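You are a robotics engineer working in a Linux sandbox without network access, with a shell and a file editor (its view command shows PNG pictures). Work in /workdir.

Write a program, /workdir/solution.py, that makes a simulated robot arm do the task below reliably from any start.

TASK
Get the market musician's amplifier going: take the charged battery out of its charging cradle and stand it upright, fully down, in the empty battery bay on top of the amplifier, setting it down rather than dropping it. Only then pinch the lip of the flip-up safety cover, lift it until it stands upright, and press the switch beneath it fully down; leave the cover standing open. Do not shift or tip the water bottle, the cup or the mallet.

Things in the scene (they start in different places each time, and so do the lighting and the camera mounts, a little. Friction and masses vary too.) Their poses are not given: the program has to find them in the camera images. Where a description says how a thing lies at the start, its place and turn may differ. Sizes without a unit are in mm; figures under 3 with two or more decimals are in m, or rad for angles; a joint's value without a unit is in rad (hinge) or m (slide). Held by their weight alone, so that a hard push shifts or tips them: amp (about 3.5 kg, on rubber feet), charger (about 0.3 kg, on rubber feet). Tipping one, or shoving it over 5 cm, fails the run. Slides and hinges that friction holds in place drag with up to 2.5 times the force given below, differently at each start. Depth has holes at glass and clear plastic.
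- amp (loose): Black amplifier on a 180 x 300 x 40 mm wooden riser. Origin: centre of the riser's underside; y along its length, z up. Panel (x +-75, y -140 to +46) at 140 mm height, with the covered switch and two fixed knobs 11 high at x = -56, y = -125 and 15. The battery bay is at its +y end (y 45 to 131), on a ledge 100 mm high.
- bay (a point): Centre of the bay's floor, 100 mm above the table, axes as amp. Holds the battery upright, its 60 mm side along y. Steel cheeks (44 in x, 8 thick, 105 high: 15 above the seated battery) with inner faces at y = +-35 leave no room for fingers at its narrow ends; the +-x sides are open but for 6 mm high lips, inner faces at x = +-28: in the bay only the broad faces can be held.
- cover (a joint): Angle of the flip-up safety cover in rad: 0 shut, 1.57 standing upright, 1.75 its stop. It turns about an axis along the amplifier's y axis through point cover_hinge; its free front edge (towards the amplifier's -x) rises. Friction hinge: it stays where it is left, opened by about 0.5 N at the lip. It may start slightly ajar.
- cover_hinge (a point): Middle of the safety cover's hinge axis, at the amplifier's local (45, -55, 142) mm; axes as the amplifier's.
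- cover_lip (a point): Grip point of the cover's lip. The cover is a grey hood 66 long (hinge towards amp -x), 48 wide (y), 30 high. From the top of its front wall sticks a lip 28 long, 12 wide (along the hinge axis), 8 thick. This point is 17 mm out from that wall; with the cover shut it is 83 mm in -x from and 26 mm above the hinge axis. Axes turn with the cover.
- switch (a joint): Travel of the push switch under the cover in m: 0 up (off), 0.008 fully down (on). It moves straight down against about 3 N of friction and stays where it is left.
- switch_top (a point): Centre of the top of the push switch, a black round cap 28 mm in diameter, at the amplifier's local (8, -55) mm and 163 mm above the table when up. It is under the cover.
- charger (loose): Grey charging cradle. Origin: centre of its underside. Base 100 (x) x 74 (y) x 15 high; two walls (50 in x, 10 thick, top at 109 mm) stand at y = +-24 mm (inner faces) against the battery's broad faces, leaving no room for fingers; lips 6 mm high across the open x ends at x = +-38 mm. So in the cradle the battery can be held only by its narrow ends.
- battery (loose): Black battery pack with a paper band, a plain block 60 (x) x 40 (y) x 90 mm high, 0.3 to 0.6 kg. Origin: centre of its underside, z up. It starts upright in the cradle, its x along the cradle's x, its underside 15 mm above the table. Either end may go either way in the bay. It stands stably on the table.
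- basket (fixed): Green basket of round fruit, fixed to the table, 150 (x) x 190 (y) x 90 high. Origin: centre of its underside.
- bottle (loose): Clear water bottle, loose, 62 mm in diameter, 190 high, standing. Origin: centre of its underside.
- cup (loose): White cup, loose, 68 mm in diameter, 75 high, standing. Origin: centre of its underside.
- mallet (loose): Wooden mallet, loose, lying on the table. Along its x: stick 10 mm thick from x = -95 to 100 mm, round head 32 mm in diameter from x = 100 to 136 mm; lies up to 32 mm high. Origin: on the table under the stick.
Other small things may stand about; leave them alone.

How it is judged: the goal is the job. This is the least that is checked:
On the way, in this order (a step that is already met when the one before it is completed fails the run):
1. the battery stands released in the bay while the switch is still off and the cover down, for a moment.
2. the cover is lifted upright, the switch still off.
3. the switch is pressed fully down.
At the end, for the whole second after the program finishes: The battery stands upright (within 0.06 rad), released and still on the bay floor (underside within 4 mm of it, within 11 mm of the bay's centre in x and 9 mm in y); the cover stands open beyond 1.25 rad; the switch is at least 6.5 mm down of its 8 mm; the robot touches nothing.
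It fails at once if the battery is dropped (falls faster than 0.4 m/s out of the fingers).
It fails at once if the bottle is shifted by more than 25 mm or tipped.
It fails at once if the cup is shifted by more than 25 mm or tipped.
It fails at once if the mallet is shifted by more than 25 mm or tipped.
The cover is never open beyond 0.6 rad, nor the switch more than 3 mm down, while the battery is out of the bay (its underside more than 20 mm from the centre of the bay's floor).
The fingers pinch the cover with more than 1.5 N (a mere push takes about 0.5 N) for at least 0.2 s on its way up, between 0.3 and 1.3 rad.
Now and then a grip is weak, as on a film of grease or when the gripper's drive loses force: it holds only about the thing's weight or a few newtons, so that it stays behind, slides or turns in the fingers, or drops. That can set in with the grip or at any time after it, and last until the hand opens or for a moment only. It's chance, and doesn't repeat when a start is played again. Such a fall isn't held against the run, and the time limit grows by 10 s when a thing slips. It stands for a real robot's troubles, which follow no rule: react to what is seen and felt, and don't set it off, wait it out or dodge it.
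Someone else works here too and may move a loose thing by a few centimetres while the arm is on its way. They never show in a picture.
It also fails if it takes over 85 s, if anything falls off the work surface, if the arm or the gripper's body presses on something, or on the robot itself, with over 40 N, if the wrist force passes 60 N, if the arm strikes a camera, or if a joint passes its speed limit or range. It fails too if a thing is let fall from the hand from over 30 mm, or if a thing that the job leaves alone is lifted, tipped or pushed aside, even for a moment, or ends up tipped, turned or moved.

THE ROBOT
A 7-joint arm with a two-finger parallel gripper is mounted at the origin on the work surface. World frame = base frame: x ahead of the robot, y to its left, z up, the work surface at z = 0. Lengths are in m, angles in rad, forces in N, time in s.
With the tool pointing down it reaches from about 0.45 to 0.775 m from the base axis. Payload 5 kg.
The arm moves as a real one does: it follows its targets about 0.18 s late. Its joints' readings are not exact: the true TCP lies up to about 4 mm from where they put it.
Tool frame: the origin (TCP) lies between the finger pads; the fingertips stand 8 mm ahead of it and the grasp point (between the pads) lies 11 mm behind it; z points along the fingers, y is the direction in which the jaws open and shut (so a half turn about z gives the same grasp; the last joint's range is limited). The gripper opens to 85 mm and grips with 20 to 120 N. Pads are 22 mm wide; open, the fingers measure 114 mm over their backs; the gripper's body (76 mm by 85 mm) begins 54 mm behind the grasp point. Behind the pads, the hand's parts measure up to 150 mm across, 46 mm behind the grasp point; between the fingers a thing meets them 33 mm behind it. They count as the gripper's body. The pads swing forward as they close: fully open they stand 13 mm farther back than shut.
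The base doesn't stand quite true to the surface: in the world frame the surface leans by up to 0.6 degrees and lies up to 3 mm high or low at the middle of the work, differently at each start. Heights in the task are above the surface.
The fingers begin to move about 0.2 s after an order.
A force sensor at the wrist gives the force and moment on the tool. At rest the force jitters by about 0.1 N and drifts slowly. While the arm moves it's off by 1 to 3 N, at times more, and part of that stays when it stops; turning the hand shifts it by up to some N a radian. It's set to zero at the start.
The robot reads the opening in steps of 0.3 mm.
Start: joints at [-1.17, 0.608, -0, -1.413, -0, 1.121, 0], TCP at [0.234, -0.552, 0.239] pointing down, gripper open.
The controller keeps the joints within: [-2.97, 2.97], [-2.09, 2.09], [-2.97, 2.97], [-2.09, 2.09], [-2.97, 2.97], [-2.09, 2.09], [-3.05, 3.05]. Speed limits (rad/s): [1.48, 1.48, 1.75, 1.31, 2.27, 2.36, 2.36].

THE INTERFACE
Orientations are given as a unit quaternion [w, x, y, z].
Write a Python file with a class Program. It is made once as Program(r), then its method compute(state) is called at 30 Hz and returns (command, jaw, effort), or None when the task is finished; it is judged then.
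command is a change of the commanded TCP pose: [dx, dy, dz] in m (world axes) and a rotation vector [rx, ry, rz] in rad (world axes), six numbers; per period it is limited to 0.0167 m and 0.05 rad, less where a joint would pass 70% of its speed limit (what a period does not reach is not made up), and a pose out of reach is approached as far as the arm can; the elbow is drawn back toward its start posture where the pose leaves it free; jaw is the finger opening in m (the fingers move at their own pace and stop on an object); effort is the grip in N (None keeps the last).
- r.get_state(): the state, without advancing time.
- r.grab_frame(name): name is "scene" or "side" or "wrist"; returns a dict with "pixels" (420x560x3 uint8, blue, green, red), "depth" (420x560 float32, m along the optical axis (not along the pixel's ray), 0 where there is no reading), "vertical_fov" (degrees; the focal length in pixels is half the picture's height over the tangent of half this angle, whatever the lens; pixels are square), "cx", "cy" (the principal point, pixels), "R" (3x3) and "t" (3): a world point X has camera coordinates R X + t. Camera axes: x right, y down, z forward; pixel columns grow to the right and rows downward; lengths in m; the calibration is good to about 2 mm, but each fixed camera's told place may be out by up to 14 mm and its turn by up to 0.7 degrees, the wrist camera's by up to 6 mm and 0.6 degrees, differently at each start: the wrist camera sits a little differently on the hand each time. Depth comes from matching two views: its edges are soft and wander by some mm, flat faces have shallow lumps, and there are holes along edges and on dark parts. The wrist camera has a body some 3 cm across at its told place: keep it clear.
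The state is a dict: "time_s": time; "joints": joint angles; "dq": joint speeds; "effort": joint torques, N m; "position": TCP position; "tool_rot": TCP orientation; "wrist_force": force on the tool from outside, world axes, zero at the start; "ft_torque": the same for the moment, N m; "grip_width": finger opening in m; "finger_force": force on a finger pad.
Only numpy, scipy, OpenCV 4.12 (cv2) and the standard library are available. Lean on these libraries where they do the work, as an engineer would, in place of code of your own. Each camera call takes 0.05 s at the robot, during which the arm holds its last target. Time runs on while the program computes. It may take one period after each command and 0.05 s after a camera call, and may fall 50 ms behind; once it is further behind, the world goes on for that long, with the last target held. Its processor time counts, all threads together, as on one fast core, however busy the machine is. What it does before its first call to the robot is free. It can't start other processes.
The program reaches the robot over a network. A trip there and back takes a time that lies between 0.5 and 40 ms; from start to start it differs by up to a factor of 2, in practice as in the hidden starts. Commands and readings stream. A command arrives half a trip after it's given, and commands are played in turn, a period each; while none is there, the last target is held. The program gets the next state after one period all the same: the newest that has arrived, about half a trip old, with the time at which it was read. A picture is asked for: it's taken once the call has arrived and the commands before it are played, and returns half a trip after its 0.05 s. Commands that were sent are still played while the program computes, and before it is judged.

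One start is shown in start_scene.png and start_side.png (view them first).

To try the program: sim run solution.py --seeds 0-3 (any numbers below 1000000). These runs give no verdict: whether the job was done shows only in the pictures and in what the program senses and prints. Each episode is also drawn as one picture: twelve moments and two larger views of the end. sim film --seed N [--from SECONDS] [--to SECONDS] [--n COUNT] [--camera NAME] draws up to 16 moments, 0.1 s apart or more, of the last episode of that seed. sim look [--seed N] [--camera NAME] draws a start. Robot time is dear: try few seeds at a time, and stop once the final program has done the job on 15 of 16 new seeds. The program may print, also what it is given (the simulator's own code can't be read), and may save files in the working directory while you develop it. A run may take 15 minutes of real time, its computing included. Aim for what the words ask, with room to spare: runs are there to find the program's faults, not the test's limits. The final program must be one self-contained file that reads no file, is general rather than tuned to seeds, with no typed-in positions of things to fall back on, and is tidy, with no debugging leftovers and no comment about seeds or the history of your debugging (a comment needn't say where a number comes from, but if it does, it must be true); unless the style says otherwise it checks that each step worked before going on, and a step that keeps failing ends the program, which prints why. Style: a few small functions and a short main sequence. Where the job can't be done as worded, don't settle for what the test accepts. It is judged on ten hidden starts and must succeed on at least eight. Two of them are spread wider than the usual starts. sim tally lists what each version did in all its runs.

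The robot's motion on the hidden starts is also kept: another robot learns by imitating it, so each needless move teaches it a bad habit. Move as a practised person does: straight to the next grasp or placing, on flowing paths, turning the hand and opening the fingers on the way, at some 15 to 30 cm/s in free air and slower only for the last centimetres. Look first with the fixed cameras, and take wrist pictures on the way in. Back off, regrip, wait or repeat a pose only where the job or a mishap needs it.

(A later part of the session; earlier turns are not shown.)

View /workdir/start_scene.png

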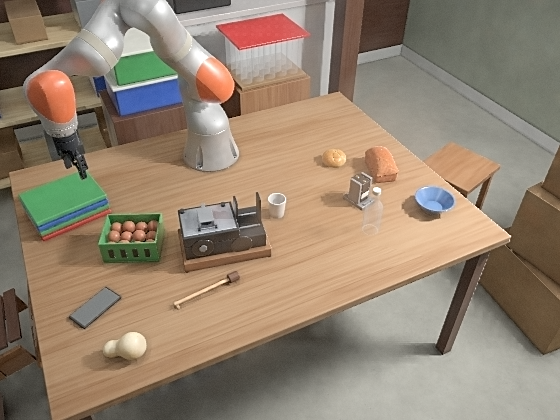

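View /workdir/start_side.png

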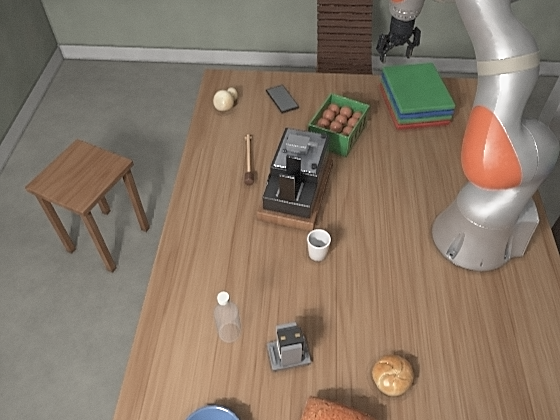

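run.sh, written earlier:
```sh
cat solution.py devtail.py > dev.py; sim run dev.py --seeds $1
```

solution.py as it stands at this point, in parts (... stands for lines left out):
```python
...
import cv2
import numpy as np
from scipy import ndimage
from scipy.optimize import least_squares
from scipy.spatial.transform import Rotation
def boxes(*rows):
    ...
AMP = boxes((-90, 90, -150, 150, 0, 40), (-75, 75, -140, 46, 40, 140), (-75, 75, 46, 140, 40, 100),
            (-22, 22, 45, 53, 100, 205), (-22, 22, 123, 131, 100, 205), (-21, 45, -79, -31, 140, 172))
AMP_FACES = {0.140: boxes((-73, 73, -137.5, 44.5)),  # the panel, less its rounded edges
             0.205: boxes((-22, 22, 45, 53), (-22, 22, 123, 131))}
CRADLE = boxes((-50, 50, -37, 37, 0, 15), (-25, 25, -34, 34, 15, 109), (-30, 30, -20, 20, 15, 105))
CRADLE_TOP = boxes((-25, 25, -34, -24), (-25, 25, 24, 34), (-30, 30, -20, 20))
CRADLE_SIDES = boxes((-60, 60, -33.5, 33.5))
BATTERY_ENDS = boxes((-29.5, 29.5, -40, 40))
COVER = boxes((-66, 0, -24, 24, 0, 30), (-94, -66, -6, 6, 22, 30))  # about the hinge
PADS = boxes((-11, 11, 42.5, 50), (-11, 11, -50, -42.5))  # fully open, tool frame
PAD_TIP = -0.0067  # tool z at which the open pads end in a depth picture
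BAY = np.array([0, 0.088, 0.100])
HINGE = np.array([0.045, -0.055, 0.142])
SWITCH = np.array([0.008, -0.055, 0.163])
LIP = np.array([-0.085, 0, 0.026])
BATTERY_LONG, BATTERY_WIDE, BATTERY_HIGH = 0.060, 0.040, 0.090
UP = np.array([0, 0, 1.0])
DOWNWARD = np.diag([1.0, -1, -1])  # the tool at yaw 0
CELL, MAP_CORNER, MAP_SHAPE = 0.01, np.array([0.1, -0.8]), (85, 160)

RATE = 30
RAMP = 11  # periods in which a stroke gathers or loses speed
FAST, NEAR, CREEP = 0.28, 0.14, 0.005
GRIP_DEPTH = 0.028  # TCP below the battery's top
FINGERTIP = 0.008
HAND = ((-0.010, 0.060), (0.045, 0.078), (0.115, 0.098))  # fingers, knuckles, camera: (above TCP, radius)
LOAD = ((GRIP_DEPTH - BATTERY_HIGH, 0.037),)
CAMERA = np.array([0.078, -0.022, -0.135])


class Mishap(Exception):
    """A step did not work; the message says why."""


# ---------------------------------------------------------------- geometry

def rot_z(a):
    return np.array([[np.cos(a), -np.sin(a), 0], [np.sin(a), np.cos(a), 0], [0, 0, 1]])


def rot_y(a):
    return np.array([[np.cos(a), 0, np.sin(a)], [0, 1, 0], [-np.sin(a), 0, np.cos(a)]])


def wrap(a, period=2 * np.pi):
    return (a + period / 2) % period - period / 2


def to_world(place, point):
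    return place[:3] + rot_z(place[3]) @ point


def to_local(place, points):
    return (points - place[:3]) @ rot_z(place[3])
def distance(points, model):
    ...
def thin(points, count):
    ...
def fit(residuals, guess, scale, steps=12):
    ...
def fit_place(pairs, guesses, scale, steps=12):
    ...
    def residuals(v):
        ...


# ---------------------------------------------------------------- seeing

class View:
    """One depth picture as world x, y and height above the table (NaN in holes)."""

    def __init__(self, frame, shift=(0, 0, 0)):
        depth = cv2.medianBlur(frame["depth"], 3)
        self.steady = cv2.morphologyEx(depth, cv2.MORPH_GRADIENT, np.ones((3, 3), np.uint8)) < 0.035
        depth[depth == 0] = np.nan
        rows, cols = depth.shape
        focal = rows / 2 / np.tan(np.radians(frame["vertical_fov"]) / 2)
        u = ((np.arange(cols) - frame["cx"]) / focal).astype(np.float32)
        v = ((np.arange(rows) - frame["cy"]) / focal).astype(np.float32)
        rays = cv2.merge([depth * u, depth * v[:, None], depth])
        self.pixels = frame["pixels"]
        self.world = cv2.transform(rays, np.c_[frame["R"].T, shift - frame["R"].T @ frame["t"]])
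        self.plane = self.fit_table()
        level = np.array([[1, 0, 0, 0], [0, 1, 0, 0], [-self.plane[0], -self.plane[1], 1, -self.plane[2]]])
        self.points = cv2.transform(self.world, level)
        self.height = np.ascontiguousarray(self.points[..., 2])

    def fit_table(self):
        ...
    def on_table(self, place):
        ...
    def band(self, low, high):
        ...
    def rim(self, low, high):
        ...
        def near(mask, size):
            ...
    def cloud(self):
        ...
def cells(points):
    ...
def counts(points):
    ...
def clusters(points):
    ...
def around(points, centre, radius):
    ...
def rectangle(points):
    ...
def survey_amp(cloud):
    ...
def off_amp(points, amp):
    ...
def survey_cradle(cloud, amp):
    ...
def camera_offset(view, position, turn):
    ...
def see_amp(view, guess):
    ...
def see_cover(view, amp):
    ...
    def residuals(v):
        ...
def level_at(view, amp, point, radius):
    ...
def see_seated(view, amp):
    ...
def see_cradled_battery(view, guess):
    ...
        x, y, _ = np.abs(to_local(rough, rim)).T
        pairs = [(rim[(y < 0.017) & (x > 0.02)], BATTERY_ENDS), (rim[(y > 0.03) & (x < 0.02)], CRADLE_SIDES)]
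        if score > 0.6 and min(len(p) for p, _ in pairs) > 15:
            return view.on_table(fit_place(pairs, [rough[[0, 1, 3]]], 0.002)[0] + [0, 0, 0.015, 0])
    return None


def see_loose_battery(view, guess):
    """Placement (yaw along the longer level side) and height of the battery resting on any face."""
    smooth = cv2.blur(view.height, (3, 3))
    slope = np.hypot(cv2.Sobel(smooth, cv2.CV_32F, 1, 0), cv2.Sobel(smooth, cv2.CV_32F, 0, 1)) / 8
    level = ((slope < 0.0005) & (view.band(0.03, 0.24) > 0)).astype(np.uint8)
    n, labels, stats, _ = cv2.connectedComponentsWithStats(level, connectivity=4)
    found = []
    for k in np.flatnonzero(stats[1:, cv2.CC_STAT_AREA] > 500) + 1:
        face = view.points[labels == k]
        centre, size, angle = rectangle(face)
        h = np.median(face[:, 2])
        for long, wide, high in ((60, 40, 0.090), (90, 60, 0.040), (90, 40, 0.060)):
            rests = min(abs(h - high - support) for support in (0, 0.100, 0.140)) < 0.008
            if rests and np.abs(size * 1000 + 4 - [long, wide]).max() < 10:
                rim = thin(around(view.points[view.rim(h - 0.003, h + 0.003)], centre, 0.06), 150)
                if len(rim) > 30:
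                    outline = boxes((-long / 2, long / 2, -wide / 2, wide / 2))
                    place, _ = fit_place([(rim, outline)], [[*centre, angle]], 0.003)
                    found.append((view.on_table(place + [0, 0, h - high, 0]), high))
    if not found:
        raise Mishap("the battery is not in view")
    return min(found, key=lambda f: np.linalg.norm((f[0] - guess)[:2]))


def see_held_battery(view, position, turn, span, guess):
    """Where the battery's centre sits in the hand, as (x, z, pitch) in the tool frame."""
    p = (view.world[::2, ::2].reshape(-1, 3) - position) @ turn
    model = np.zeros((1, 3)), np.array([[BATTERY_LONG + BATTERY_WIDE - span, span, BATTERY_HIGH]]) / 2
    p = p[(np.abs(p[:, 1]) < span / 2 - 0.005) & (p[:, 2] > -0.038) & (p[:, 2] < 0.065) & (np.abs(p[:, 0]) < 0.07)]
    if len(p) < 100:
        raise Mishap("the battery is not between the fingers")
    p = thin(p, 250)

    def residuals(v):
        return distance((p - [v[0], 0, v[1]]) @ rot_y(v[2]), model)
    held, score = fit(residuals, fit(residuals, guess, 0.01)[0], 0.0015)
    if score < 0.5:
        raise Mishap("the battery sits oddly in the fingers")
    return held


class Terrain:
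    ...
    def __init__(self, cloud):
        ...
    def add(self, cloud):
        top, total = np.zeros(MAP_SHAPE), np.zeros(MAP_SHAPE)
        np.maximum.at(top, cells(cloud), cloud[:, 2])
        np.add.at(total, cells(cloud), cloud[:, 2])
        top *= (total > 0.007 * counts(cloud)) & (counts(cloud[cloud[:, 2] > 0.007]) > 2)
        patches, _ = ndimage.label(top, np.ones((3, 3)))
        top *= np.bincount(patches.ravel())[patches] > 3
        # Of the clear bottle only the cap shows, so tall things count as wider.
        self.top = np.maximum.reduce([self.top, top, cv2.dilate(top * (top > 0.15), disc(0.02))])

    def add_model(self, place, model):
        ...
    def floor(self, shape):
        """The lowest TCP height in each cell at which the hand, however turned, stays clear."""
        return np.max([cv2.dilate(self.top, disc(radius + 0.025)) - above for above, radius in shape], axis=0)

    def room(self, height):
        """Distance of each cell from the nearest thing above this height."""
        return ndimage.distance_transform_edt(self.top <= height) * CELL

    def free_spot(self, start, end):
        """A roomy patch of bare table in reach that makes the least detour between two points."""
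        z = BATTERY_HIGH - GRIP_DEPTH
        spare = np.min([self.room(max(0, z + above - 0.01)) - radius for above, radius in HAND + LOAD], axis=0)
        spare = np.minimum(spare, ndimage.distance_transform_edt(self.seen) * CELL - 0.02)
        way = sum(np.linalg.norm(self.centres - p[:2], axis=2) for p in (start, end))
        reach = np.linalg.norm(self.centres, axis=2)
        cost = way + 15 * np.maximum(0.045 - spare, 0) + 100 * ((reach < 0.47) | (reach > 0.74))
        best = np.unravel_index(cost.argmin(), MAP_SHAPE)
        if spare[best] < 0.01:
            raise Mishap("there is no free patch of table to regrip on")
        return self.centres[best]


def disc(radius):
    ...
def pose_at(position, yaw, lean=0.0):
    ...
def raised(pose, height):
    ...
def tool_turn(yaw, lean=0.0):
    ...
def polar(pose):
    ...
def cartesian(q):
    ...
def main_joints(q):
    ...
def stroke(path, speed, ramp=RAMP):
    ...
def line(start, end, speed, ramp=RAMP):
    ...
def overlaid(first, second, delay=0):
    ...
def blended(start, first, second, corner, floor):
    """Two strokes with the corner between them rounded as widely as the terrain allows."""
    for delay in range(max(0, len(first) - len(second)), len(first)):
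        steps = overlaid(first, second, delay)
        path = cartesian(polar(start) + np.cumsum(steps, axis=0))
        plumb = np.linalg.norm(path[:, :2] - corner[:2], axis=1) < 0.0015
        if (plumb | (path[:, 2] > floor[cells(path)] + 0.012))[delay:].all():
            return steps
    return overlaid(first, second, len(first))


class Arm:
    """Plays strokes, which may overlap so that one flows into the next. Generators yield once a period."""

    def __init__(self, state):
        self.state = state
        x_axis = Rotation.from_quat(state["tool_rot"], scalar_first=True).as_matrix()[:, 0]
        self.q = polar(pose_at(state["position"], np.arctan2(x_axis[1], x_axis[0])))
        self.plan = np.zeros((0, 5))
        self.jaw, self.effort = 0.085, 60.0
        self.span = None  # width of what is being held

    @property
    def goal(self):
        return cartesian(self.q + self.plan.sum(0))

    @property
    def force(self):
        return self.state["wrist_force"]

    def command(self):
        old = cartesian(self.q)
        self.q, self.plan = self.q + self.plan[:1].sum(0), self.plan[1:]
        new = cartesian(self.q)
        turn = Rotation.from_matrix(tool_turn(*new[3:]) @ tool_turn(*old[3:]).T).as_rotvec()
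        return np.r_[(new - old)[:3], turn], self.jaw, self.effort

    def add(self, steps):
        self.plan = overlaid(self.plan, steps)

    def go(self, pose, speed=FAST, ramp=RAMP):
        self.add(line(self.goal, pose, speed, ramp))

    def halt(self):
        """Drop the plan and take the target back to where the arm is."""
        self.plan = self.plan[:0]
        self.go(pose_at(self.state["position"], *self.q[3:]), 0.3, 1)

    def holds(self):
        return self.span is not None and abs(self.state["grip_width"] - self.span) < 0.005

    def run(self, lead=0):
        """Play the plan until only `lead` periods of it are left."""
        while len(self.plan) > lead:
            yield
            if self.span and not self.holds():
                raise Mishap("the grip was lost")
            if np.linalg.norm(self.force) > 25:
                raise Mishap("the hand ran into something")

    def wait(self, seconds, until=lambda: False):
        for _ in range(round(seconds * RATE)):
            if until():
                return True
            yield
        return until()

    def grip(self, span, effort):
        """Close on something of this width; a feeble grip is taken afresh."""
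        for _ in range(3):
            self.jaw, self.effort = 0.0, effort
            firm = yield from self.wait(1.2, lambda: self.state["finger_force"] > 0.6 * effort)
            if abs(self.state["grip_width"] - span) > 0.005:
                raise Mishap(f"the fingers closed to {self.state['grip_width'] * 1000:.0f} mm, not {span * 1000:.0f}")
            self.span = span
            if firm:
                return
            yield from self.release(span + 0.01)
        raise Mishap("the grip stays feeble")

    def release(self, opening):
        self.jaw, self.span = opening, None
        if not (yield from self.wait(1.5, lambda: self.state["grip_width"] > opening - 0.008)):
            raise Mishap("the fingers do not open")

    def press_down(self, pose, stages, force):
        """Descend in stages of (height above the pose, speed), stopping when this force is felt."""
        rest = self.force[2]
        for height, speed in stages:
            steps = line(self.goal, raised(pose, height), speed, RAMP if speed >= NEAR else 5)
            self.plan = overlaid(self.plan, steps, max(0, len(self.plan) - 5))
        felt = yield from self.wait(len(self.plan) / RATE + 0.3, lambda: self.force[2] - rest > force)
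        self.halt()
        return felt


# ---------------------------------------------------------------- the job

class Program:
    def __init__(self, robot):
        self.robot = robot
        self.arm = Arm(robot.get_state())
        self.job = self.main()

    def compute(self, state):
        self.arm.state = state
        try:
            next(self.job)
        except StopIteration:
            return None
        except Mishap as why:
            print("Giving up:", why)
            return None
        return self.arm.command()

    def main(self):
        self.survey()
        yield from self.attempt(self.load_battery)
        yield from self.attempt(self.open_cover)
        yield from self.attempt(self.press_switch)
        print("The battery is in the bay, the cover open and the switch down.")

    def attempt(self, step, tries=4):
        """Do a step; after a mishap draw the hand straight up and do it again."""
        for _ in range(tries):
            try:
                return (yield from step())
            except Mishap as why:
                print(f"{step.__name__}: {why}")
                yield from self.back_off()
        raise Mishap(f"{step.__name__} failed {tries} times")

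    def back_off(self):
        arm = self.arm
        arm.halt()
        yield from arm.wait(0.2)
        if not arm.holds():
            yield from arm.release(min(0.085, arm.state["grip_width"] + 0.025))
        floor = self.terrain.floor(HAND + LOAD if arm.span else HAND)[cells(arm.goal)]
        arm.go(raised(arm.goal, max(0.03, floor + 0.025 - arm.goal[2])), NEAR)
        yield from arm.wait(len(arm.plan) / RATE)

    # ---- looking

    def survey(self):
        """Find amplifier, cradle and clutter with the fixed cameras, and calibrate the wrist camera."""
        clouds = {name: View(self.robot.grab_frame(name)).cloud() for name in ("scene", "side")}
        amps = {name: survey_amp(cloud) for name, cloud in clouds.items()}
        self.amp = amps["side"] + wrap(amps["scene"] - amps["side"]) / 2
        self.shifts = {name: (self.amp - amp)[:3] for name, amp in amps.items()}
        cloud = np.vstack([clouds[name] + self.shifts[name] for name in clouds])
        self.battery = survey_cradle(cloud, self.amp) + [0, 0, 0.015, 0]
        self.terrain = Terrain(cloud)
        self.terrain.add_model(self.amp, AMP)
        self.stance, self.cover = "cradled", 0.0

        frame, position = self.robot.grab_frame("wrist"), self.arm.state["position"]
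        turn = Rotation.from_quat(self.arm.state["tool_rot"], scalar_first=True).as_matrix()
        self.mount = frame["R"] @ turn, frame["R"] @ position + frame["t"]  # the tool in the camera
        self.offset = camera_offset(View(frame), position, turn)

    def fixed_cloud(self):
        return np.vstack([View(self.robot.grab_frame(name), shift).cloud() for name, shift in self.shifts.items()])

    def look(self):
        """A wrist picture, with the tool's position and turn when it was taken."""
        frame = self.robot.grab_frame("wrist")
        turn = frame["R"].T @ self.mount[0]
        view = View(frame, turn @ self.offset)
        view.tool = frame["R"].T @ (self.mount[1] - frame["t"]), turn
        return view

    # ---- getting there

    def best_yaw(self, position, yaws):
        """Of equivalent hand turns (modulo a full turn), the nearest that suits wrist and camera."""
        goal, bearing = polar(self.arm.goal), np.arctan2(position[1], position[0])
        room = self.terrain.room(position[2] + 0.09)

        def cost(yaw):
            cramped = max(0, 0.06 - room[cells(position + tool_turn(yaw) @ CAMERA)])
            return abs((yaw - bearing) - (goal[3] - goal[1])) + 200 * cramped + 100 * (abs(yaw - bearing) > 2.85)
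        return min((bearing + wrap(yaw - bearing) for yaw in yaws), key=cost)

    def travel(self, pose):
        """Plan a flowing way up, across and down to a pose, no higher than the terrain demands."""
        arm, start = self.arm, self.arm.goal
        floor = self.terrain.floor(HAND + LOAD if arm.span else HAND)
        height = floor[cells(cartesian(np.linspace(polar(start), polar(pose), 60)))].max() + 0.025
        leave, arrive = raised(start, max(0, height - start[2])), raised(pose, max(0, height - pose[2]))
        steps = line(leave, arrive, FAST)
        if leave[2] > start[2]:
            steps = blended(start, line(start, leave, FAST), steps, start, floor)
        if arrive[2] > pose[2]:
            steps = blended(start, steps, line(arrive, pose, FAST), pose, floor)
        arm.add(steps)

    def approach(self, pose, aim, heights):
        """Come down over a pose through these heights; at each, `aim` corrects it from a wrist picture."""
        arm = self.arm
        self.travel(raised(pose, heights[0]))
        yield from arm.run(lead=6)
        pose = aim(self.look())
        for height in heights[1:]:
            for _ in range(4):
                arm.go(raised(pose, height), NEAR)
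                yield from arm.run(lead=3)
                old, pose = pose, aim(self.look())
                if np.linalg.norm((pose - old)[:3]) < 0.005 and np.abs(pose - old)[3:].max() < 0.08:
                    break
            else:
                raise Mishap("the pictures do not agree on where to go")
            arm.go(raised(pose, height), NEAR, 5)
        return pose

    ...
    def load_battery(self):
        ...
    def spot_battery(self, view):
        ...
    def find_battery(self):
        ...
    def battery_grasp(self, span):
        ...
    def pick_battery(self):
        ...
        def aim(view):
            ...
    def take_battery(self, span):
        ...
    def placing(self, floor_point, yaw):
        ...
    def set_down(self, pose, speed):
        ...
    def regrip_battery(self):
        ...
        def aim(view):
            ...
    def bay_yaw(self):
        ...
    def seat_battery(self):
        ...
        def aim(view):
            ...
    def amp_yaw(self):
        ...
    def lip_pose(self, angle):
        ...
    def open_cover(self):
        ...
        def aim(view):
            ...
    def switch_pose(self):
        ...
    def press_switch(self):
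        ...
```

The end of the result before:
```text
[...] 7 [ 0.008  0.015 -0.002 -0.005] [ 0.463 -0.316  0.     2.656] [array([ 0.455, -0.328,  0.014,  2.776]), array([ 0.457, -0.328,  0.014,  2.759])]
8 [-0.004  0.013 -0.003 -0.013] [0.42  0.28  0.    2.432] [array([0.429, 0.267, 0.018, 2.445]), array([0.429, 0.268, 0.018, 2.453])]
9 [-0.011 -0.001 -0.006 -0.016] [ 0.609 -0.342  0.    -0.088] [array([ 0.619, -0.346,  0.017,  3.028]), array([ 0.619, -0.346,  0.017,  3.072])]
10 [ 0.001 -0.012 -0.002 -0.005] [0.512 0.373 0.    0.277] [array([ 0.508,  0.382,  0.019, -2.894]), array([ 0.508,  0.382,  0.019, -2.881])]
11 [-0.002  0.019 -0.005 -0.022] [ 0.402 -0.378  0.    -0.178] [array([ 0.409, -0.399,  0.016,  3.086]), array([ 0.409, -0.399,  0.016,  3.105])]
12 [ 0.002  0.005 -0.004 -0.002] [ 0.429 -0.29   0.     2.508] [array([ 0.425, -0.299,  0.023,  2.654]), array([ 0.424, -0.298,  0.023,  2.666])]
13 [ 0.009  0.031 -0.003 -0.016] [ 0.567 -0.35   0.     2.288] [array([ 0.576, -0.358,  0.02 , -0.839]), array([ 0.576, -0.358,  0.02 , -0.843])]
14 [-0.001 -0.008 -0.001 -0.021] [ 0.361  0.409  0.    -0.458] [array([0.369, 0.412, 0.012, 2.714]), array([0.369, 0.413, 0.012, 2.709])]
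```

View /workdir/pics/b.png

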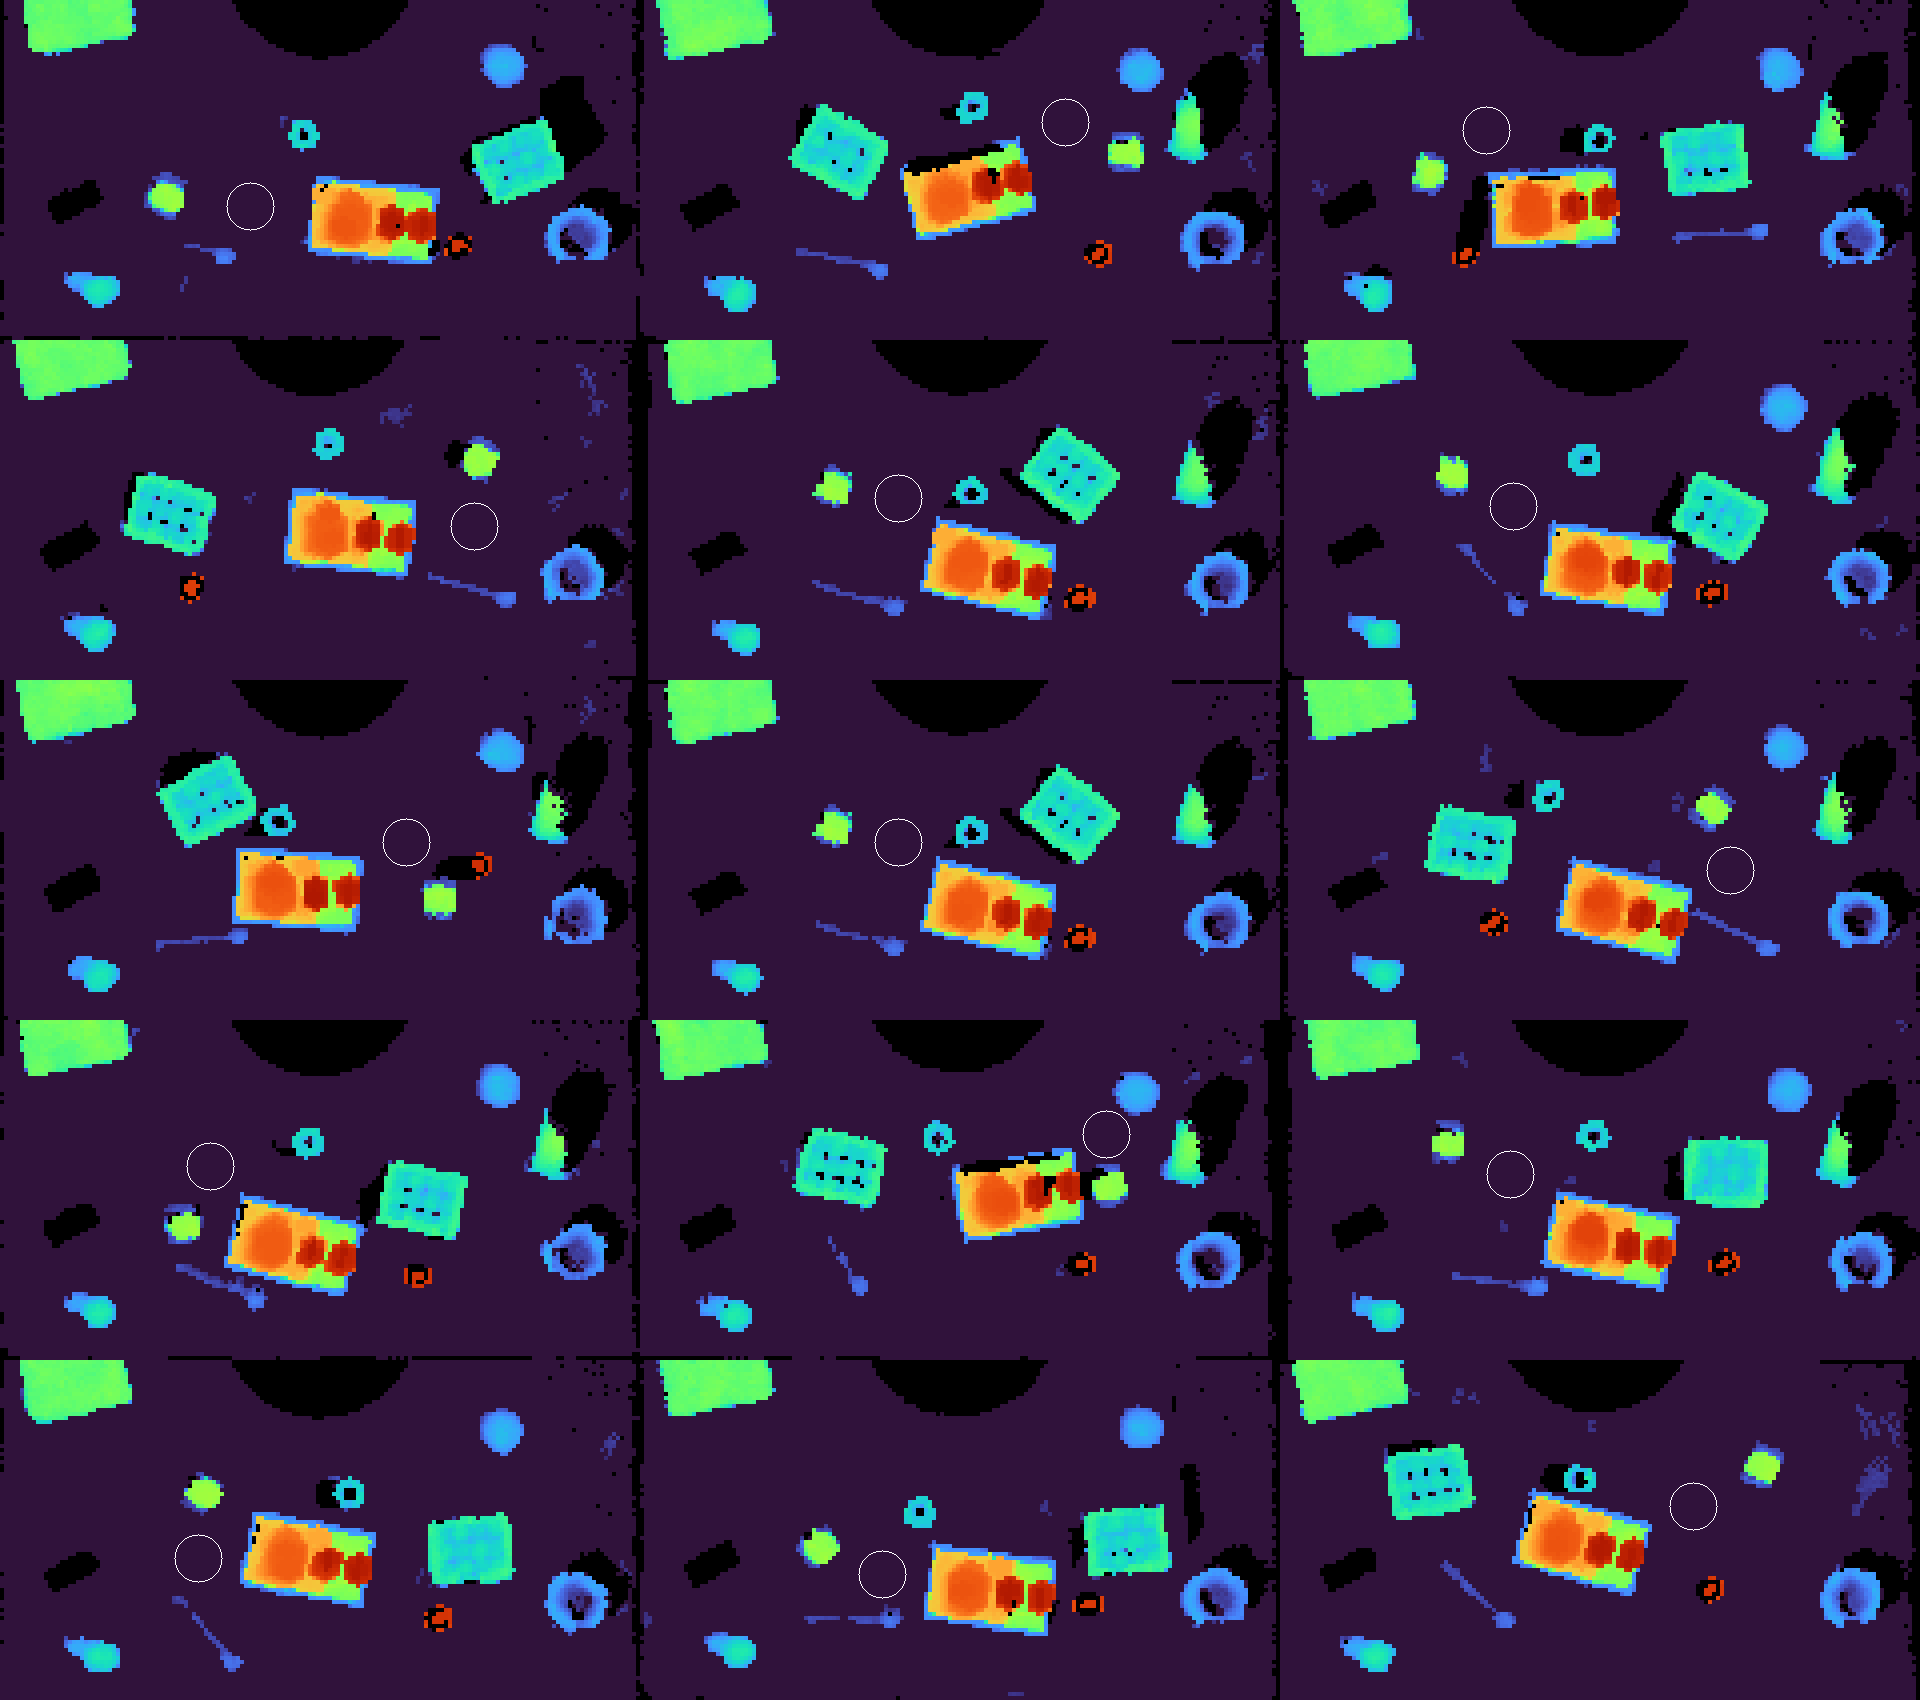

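```bash
cd /workdir; cat > t4.py <<'E'
from solution import *
import pickle
for k in (0,3,12):
    d=pickle.load(open(f'data/r{k}.pkl','rb'));W=[p for p in d['pics'] if p[0]=='wrist']
    for e in [e for e in d['ev'] if e[1]=='see_held_battery'][:2]:
        f=[p[2] for p in W if p[1]==e[0]][0];T=f['R'].T@d['mount'][0];pos=f['R'].T@(d['mount'][1]-f['t']);v=View(f,T@d['offset'])
        p=(v.world-pos)@T;h=.045+e[2][1]-p[...,2];g=f['pixels'].mean(2)
        m=(abs(p[...,1])<.012)&(abs(p[...,0])<.033)
        print(k,[int(np.median(g[m&(h>a)&(h<a+.005)])) if (m&(h>a)&(h<a+.005)).any() else -1 for a in np.arange(0,.09,.005)])
E
python3 t4.py
```

```text
0 [73, 74, 75, 72, 128, 129, 128, 135, 77, 64, 63, 63, 62, 61, 59, 57, 55, 97]
0 [132, 136, 128, 128, 132, 132, 131, 131, 129, 88, 73, 73, 79, 76, 68, 71, 64, 145]
3 [100, 101, 98, 110, 223, 222, 222, 223, 130, 92, 92, 91, 89, 88, 87, 86, 84, 70]
3 [31, 33, 32, 41, 117, 116, 116, 124, 40, 35, 40, 43, 44, 46, 49, 56, 62, 53]
12 [93, 86, 86, 85, 147, 142, 142, 144, 80, 74, 74, 72, 70, 68, 66, 64, 61, 95]
12 [153, 150, 142, 126, 132, 130, 128, 127, 102, 93, 94, 89, 82, 75, 71, 70, 72, 69]
```

```bash
cd /workdir; python3 - <<'E'
s=open('solution.py').read()
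def rep(a,b):
    global s
    assert a in s,a
    s=s.replace(a,b)
def between(a,b,new):
    global s
    i=s.index(a);j=s.index(b,i) if b else len(s);s=s[:i]+new+s[j:]
rep("total > 0.007 * counts(cloud)) & (counts(cloud[cloud[:, 2] > 0.007])","total > 0.006 * counts(cloud)) & (counts(cloud[cloud[:, 2] > 0.006])")
rep("top *= np.bincount(patches.ravel())[patches] > 3","top *= (np.bincount(patches.ravel())[patches] > 3) | (top > 0.03)")
between("def see_loose_battery","def see_held_battery",'''def see_loose_battery(view, guess):
    """Placement and height of the battery resting on any face; lying, its yaw points to its top."""
    smooth = cv2.blur(view.height, (5, 5))
    slope = np.hypot(cv2.Sobel(smooth, cv2.CV_32F, 1, 0), cv2.Sobel(smooth, cv2.CV_32F, 0, 1)) / 8
    level = ((slope < 0.0005) & (view.band(0.03, 0.24) > 0)).astype(np.uint8)
    _, labels, stats, _ = cv2.connectedComponentsWithStats(level, connectivity=4)
    found = []
    for k in np.flatnonzero(stats[1:, cv2.CC_STAT_AREA] > 500) + 1:
        face = view.points[labels == k]
        centre, size, angle = rectangle(face)
        h = np.median(face[:, 2])
        for long, wide, high in ((60, 40, 0.090), (90, 60, 0.040), (90, 40, 0.060)):
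            rests = min(abs(h - high - support) for support in (0, 0.100, 0.140)) < 0.004
            if not rests or np.abs(size * 1000 + 6 - [long, wide]).max() > 9:
                continue
            rim = thin(around(view.points[view.rim(h - 0.003, h + 0.003)], centre, 0.06), 150)
            if len(rim) < 30:
                continue
            outline = boxes((-long / 2, long / 2, -wide / 2, wide / 2))
            place, _ = fit_place([(rim, outline)], [[*centre, angle]], 0.003)
            x, shade = to_local(place, face)[:, 0], view.pixels[labels == k].mean(1)
            ahead, behind = (shade[np.abs(x - side) < 0.007].mean() for side in (BAND, -BAND))
            found.append((view.on_table(place + [0, 0, h - high, np.pi * (ahead > behind)]), high))
    if not found:
        raise Mishap("the battery is not in view")
    return min(found, key=lambda f: np.linalg.norm((f[0] - guess)[:2]))


''')
rep("BATTERY_HIGH = 0.060, 0.040, 0.090\n","BATTERY_HIGH = 0.060, 0.040, 0.090\nBAND = 0.015  # the paper band's middle, below the battery's\n")
between("    def free_spot","def disc",'''    def free_spot(self, start, end, swing=False):
        """A roomy patch of bare table in reach that makes the least detour between two points.

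        With `swing` the hand must also be able to lean over there, to both sides across the arm.
        """
        z = BATTERY_HIGH - GRIP_DEPTH
        spare = np.min([self.room(max(0, z + above - 0.01)) - radius for above, radius in HAND + LOAD], axis=0)
        spare = np.minimum(spare, ndimage.distance_transform_edt(self.seen) * CELL - 0.02)
        reach = np.linalg.norm(self.centres, axis=2)
        across = self.centres[..., ::-1] * [-1, 1] / reach[..., None]
        for out, height, radius in LEANING_HAND if swing else ():
            room = self.room(height) - radius
            spare = np.min([spare] + [room[cells(self.centres + side * across)] for side in (out, -out)], axis=0)
        way = sum(np.linalg.norm(self.centres - p[:2], axis=2) for p in (start, end))
        cost = way + 15 * np.maximum(0.045 - spare, 0) + 100 * ((reach < 0.47) | (reach > 0.74))
        best = np.unravel_index(cost.argmin(), MAP_SHAPE)
        if spare[best] < 0.01:
            raise Mishap("there is no free patch of table to regrip on")
        return np.r_[self.centres[best], 0]


''')
between("HAND = (","class Mishap",'''HAND = ((-0.010, 0.060), (0.045, 0.078), (0.115, 0.098))  # fingers, knuckles, camera: (above TCP, radius)
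LOAD = ((GRIP_DEPTH - BATTERY_HIGH, 0.037),)
LEANING_HAND = ((0.04, 0.015, 0.06), (0.13, 0.035, 0.05), (0.2, 0.11, 0.07))  # (sideways, height, radius)
CAMERA = np.array([0.078, -0.022, -0.135])  # tool frame
WRIST_TURN = 2.85  # the most that the last joint is asked for
BATTERY_GRIP, LIP_GRIP = 25.0, 20.0


''')
between("    def halt","    def wait",'''    def halt(self):
        """Drop the plan and take the target back to where the arm is, though never downward."""
        self.plan = self.plan[:0]
        x, y, z = self.state["position"]
        self.go(pose_at([x, y, max(z, self.q[2])], *self.q[3:]), FAST, 1)

    def holds(self):
        return self.span is not None and abs(self.state["grip_width"] - self.span) < 0.005

    def run(self, lead=0):
        """Play the plan until only `lead` periods of it are left, minding grip and wrist force."""
        limit = max(25, np.linalg.norm(self.force) + 10)
        while len(self.plan) > lead:
            yield
            if self.span and not self.holds():
                raise Mishap("the grip was lost")
            if np.linalg.norm(self.force) > limit:
                raise Mishap("the hand ran into something")

''')
rep("self.jaw, self.effort = 0.085, 60.0","self.jaw, self.effort = 0.085, BATTERY_GRIP")
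between("    def back_off","    # ---- looking",'''    def back_off(self):
        arm = self.arm
        arm.halt()
        if not arm.holds():
            yield from arm.release(min(0.085, max(arm.jaw, arm.span or 0, arm.state["grip_width"]) + 0.02))
        floor = self.terrain.floor(HAND + LOAD if arm.span else HAND)[cells(arm.goal)]
        arm.go(raised(arm.goal, max(0.01, floor + 0.025 - arm.goal[2])), NEAR)
        yield from arm.wait(len(arm.plan) / RATE)

''')
between("    def best_yaw","    def travel",'''    def best_yaw(self, position, yaw):
        """This turn of the hand or its opposite: the nearer, if it suits the wrist and the camera has room."""
        goal, here = polar(self.arm.goal), bearing(position)
        room = self.terrain.room(position[2] + 0.09)

        def cost(option):
            cramped = max(0, 0.06 - room[cells(position + tool_turn(option) @ CAMERA)])
            return abs(option - here - goal[3] + goal[1]) + 200 * cramped + 100 * (abs(option - here) > WRIST_TURN)
        return min((here + wrap(option - here) for option in (yaw, yaw + np.pi)), key=cost)

''')
rep("def to_world",'''def bearing(point):
    return np.arctan2(point[1], point[0])


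def to_world''')
between("    def approach",None,'''    def approach(self, pose, aim, height):
        """Travel to hover over a pose, and return it as `aim` corrects it from a picture on the way in."""
        self.travel(raised(pose, height))
        yield from self.arm.run(lead=6)
        return aim(self.look())

    def close_in(self, pose, aim, height, settle=0.0):
        """Sink to a height over a pose, and follow it if a further picture shows it elsewhere."""
        for _ in range(4):
            self.arm.go(raised(pose, height), NEAR)
            yield from self.arm.run(lead=3)
            yield from self.arm.wait(settle)
            old, pose = pose, aim(self.look())
            if np.linalg.norm((pose - old)[:3]) < 0.005 and np.abs(pose - old)[3:].max() < 0.08:
                self.arm.go(raised(pose, height), NEAR, 5)
                return pose
        raise Mishap("the pictures do not agree on where to go")

    # ---- the battery

    def load_battery(self):
        """Bring the battery into the bay from wherever it is now."""
        if not self.arm.holds():
            if self.stance is None:
                yield from self.find_battery()
            if self.stance == "seated":
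                return
            yield from self.raise_battery() if self.stance == "lying" else self.pick_battery()
        if self.arm.span == BATTERY_LONG or abs(self.held[2]) > 0.12:
            yield from self.regrip_battery(*self.regrip_plan())
        yield from self.seat_battery()

    def spot_battery(self, view):
        """Note where and how the battery rests in a wrist picture."""
        self.stance = None
        if see_seated(view, self.amp):
            self.stance = "seated"
        elif (cradled := see_cradled_battery(view, self.battery)) is not None:
            self.stance, self.battery = "cradled", cradled
        else:
            self.battery, self.battery_height = see_loose_battery(view, self.battery)
            self.stance = "standing" if self.battery_height == BATTERY_HIGH else "lying"

    def find_battery(self):
        """Look for a lost battery under the hand, else where the fixed cameras show something new."""
        try:
            self.spot_battery(self.look())
        except Mishap:
            cloud = self.fixed_cloud()
            new = clusters(cloud[cloud[:, 2] > cv2.dilate(self.terrain.top, disc(0.01))[cells(cloud)] + 0.025])
            self.battery[:2] = new[0][:, :2].mean(0) if new else self.arm.goal[:2]
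            self.travel(pose_at([*self.battery[:2], 0.28], self.best_yaw(self.battery[:3], self.arm.goal[3])))
            yield from self.arm.run()
            self.spot_battery(self.look())

    def pick_battery(self):
        """Take the battery from above: by its narrow ends in the cradle, else by its broad faces."""
        arm, stance = self.arm, self.stance
        high = self.battery_height if stance == "lying" else BATTERY_HIGH
        span = BATTERY_LONG if stance == "cradled" or high == BATTERY_WIDE else BATTERY_WIDE
        depth = min(GRIP_DEPTH, high / 2)

        def grasp():
            position = self.battery[:3] + UP * (high - depth)
            if not 0.42 < np.hypot(*position[:2]) < 0.79:
                raise Mishap("the battery is out of reach")
            return pose_at(position, self.best_yaw(position, self.battery[3] + np.pi / 2 * (stance == "cradled")))

        def aim(view):
            self.spot_battery(view)
            if self.stance != stance:
                raise Mishap("the battery no longer rests as it did")
            return grasp()
        arm.jaw = span + 0.02
        pose = grasp()
        pose = yield from self.approach(pose, aim, np.clip(arm.goal[2] - pose[2], 0.06, 0.12))
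        arm.go((yield from self.close_in(pose, aim, 0.05)), NEAR)
        yield from arm.run()
        arm.jaw = 0.0
        yield
        cloud = self.fixed_cloud()
        self.terrain.add(cloud[np.linalg.norm(cloud[:, :2] - arm.goal[:2], axis=1) > 0.12])
        yield from self.take_battery(span, [0, high / 2 - depth, np.pi / 2 * (stance == "lying")])

    def take_battery(self, span, held=(0, BATTERY_HIGH / 2 - GRIP_DEPTH, 0)):
        self.stance, self.held = None, np.array(held)
        yield from self.arm.grip(span, BATTERY_GRIP)

    def raise_battery(self):
        """Lay a fallen battery on open table and take it near its top, the hand leaning, to stand it up."""
        yield from self.pick_battery()
        arm, span, high = self.arm, self.arm.span, self.battery_height
        top = np.sign(np.cos(arm.goal[3] - self.battery[3]))  # along the tool's x
        spot = self.terrain.free_spot(arm.goal, arm.goal, swing=True)
        yaw = self.best_yaw(spot, bearing(spot) + np.pi / 2)

        def aim(view):
            return pose_at(view.on_table(np.r_[spot, 0])[:3] + UP * high / 2, yaw)
        lying = yield from self.approach(pose_at(spot + UP * high / 2, yaw), aim, 0.04)
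        yield from self.set_down(lying, 0.03)
        yield from arm.release(0.085)
        lean, along = -top * np.pi / 4, top * 0.022 * rot_z(yaw)[:, 0]
        arm.go(pose_at(lying[:3] + along, yaw, lean), NEAR)
        yield from arm.run()
        x, _, z = -along @ tool_turn(yaw, lean)
        yield from self.take_battery(span, [x, z, lean])
        yield from self.regrip_battery(spot, yaw, np.pi / 2 * np.sign(bearing(spot) - yaw) * (span == BATTERY_LONG))

    def placing(self, floor_point, yaw):
        """The pose at which the battery, as it sits in the hand, stands upright on this point."""
        x, z, pitch = self.held
        if abs(pitch) > 1.0:
            raise Mishap("the battery sits crosswise in the fingers")
        lean = -pitch if abs(pitch) > 0.025 else 0.0
        return pose_at(floor_point + UP * BATTERY_HIGH / 2 - tool_turn(yaw, lean) @ [x, 0, z], yaw, lean)

    def set_down(self, pose, speed):
        """Lower the battery until it is felt to stand, at the height it should."""
        if not (yield from self.arm.press_down(pose, ((0.002, speed), (-0.006, CREEP)), 5.0)):
            raise Mishap("the battery was not felt to touch down")
        if self.arm.state["position"][2] > pose[2] + 0.004:
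            raise Mishap("the battery caught on something above its place")

    def regrip_plan(self):
        """Where to stand the battery, the hand's turn there, and the quarter turn to its broad faces."""
        start, bay, last = self.arm.goal, to_world(self.amp, BAY), self.bay_yaw()
        spot = self.terrain.free_spot(start, bay)
        way = np.sign(last - start[3] if abs(last - start[3]) > np.pi / 4 else bearing(spot) - start[3])
        twist = way * np.pi / 2 * (self.arm.span == BATTERY_LONG)
        before, after = (np.linalg.norm((p[:3] - spot)[:2]) for p in (start, bay))
        yaw = start[3] + (last - start[3] - twist) * before / (before + after + 0.1)
        limits = bearing(spot) + np.array([-WRIST_TURN - min(twist, 0), WRIST_TURN - max(twist, 0)])
        return spot, np.clip(yaw, *limits), twist

    def regrip_battery(self, spot, yaw, twist):
        """Stand the battery on the table, turn the open hand round it and take it afresh."""
        arm = self.arm

        def aim(view):
            self.held = see_held_battery(view, arm.span, self.held)
            self.battery = view.on_table(np.r_[spot, 0])
            return self.placing(self.battery[:3], yaw)
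        yield from self.set_down((yield from self.approach(self.placing(spot, yaw), aim, 0.035)), NEAR)
        yield from arm.release(0.085)
        arm.go(pose_at(self.battery[:3] + UP * (BATTERY_HIGH - GRIP_DEPTH), yaw), NEAR, 5)
        yield from arm.run(lead=5)
        arm.go(arm.goal + [0, 0, 0, twist, 0], ramp=8)
        yield from arm.run(lead=1)
        yield from self.take_battery(BATTERY_WIDE)

    def bay_yaw(self):
        """The hand's turn at the bay: the camera over the panel, unless the wrist cannot turn so far."""
        here = bearing(to_world(self.amp, BAY))
        turn = wrap(self.amp[3] - np.pi / 2 - here)
        return here + (turn if abs(turn) < WRIST_TURN else wrap(turn + np.pi))

    def seat_battery(self):
        """Lower the battery between the cheeks, with a look at their mouth and one just above the lips."""
        arm, yaw = self.arm, self.bay_yaw()

        def aim_at_bay(view):
            self.amp = see_amp(view, self.amp)
            return self.placing(to_world(self.amp, BAY), yaw + wrap(self.bay_yaw() - yaw, np.pi))

        def aim(view):
            self.held = see_held_battery(view, arm.span, self.held)
            return aim_at_bay(view)
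        pose = yield from self.approach(self.placing(to_world(self.amp, BAY), yaw), aim, 0.135)
        pose = yield from self.close_in(pose, aim, 0.112)
        pose = yield from self.close_in(pose, aim_at_bay, 0.009, settle=0.17)
        yield from self.set_down(pose, 0.014)
        self.terrain.add_model(self.amp, AMP)
        yield from arm.release(0.062)
        arm.go(raised(arm.goal, 0.07))
        yield from arm.run(lead=3)
        if not see_seated(self.look(), self.amp):
            raise Mishap("the battery does not stand in the bay")

    # ---- the cover and the switch

    def panel_pose(self, point):
        """The pose at a point of the amplifier, with the jaws along the hinge and the camera beyond."""
        return pose_at(to_world(self.amp, point), bearing(self.amp) + wrap(self.amp[3] - bearing(self.amp), np.pi))

    def lip_pose(self, angle):
        return self.panel_pose(HINGE + rot_y(angle) @ LIP)

    def open_cover(self):
        """Pinch the lip by its sides and carry it round the hinge, then draw back over the switch."""
        arm = self.arm

        def aim(view):
            self.amp = see_amp(view, self.amp)
            self.cover = see_cover(view, self.amp)
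            return self.lip_pose(self.cover)

        def arc(shares):
            return polar(np.array([self.lip_pose(self.cover + s * (LIFT - self.cover)) for s in shares[:, 0]]))
        arm.jaw = 0.034
        pose = yield from self.approach(self.lip_pose(self.cover), aim, 0.075)
        arm.go((yield from self.close_in(pose, aim, 0.03)), NEAR)
        yield from arm.run()
        yield from arm.grip(LIP_WIDTH, LIP_GRIP)
        arm.add(stroke(arc, 0.10))
        yield from arm.run()
        yield from arm.release(0.028)
        arm.go(self.panel_pose(SWITCH + UP * 0.068), NEAR)
        yield from arm.run(lead=3)
        aim(self.look())
        if self.cover < 1.45:
            raise Mishap(f"the cover stands at only {self.cover:.2f} rad")

    def press_switch(self):
        """Push the switch to its stop with shut fingers, draw back and see that it is down."""
        arm, touch = self.arm, self.panel_pose(SWITCH + UP * FINGERTIP)
        arm.jaw = 0.0
        felt = yield from arm.press_down(touch, ((0.002, NEAR), (-0.004, 0.012), (-0.013, CREEP)), 12.0)
        arm.go(raised(touch, 0.065))
        yield from arm.wait(len(arm.plan) / RATE)
        view = self.look()
        self.amp = see_amp(view, self.amp)
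        if not felt or np.abs(level_at(view, self.amp, SWITCH, 0.009) + SWITCH_TRAVEL).max() > 0.002:
            raise Mishap("the switch is not fully down")
''')
rep("LIP = np.array([-0.085, 0, 0.026])\n","SWITCH_TRAVEL = 0.008\nLIP = np.array([-0.085, 0, 0.026])  # where the lip is pinched, from the hinge\nLIP_WIDTH = 0.012\nLIFT = 1.68  # pivoting between the pads, the cover trails the hand by about 0.12 rad\n")
rep("def see_held_battery(view, position, turn, span, guess)","def see_held_battery(view, span, guess)")
rep("    p = (view.world[::2, ::2].reshape(-1, 3) - position) @ turn","    position, turn = view.tool\n    p = (view.world[::2, ::2].reshape(-1, 3) - position) @ turn")
rep("def __init__(self, frame, shift=(0, 0, 0)):","def __init__(self, frame, shift=(0, 0, 0), tool=None):")
rep('self.pixels = frame["pixels"]','self.pixels, self.tool = frame["pixels"], tool')
between("        view = View(frame, turn @ self.offset)","    # ---- getting",'''        return View(frame, turn @ self.offset, (frame["R"].T @ (self.mount[1] - frame["t"]), turn))

''')
open('solution.py','w').write(s)
E
bash run.sh 2,8,9,13
```

```text
seed 2: ran (24.77 s, 0.06 s of it while the program computed)
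  peaks (forces smoothed over 0.04 s; joint_speed as a share of its limit): {'wrist_N': 14.75, 'joint_speed': 0.55}; upsets: ['amp was moved 19 mm at 11.9 s']
  printed:
    The battery is in the bay, the cover open and the switch down.
    log 16
seed 8: ran (30.52 s, 0.07 s of it while the program computed)
  peaks (forces smoothed over 0.04 s; joint_speed as a share of its limit): {'wrist_N': 26.24, 'joint_speed': 0.64}; upsets: ['amp was moved 16 mm at 14.7 s']
  printed:
    load_battery: the battery caught on something above its place
    The battery is in the bay, the cover open and the switch down.
    log 18
seed 9: ran (26.88 s, 0.08 s of it while the program computed)
  peaks (forces smoothed over 0.04 s; joint_speed as a share of its limit): {'wrist_N': 14.91, 'joint_speed': 0.55}; upsets: ['amp was moved 22 mm at 14.1 s']
  printed:
    The battery is in the bay, the cover open and the switch down.
    log 17
seed 13: ran (24.33 s, 0.08 s of it while the program computed)
  peaks (forces smoothed over 0.04 s; joint_speed as a share of its limit): {'wrist_N': 16.98, 'joint_speed': 0.55}; upsets: ['amp was moved 32 mm at 5.8 s']
  printed:
    The battery is in the bay, the cover open and the switch down.
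    log 15
seed 2 drawn, picture: /workdir/pics/film_33_2.png
seed 8 drawn, picture: /workdir/pics/film_33_8.png
seed 9 drawn, picture: /workdir/pics/film_33_9.png
seed 13 drawn, picture: /workdir/pics/film_33_13.png
4 run
```

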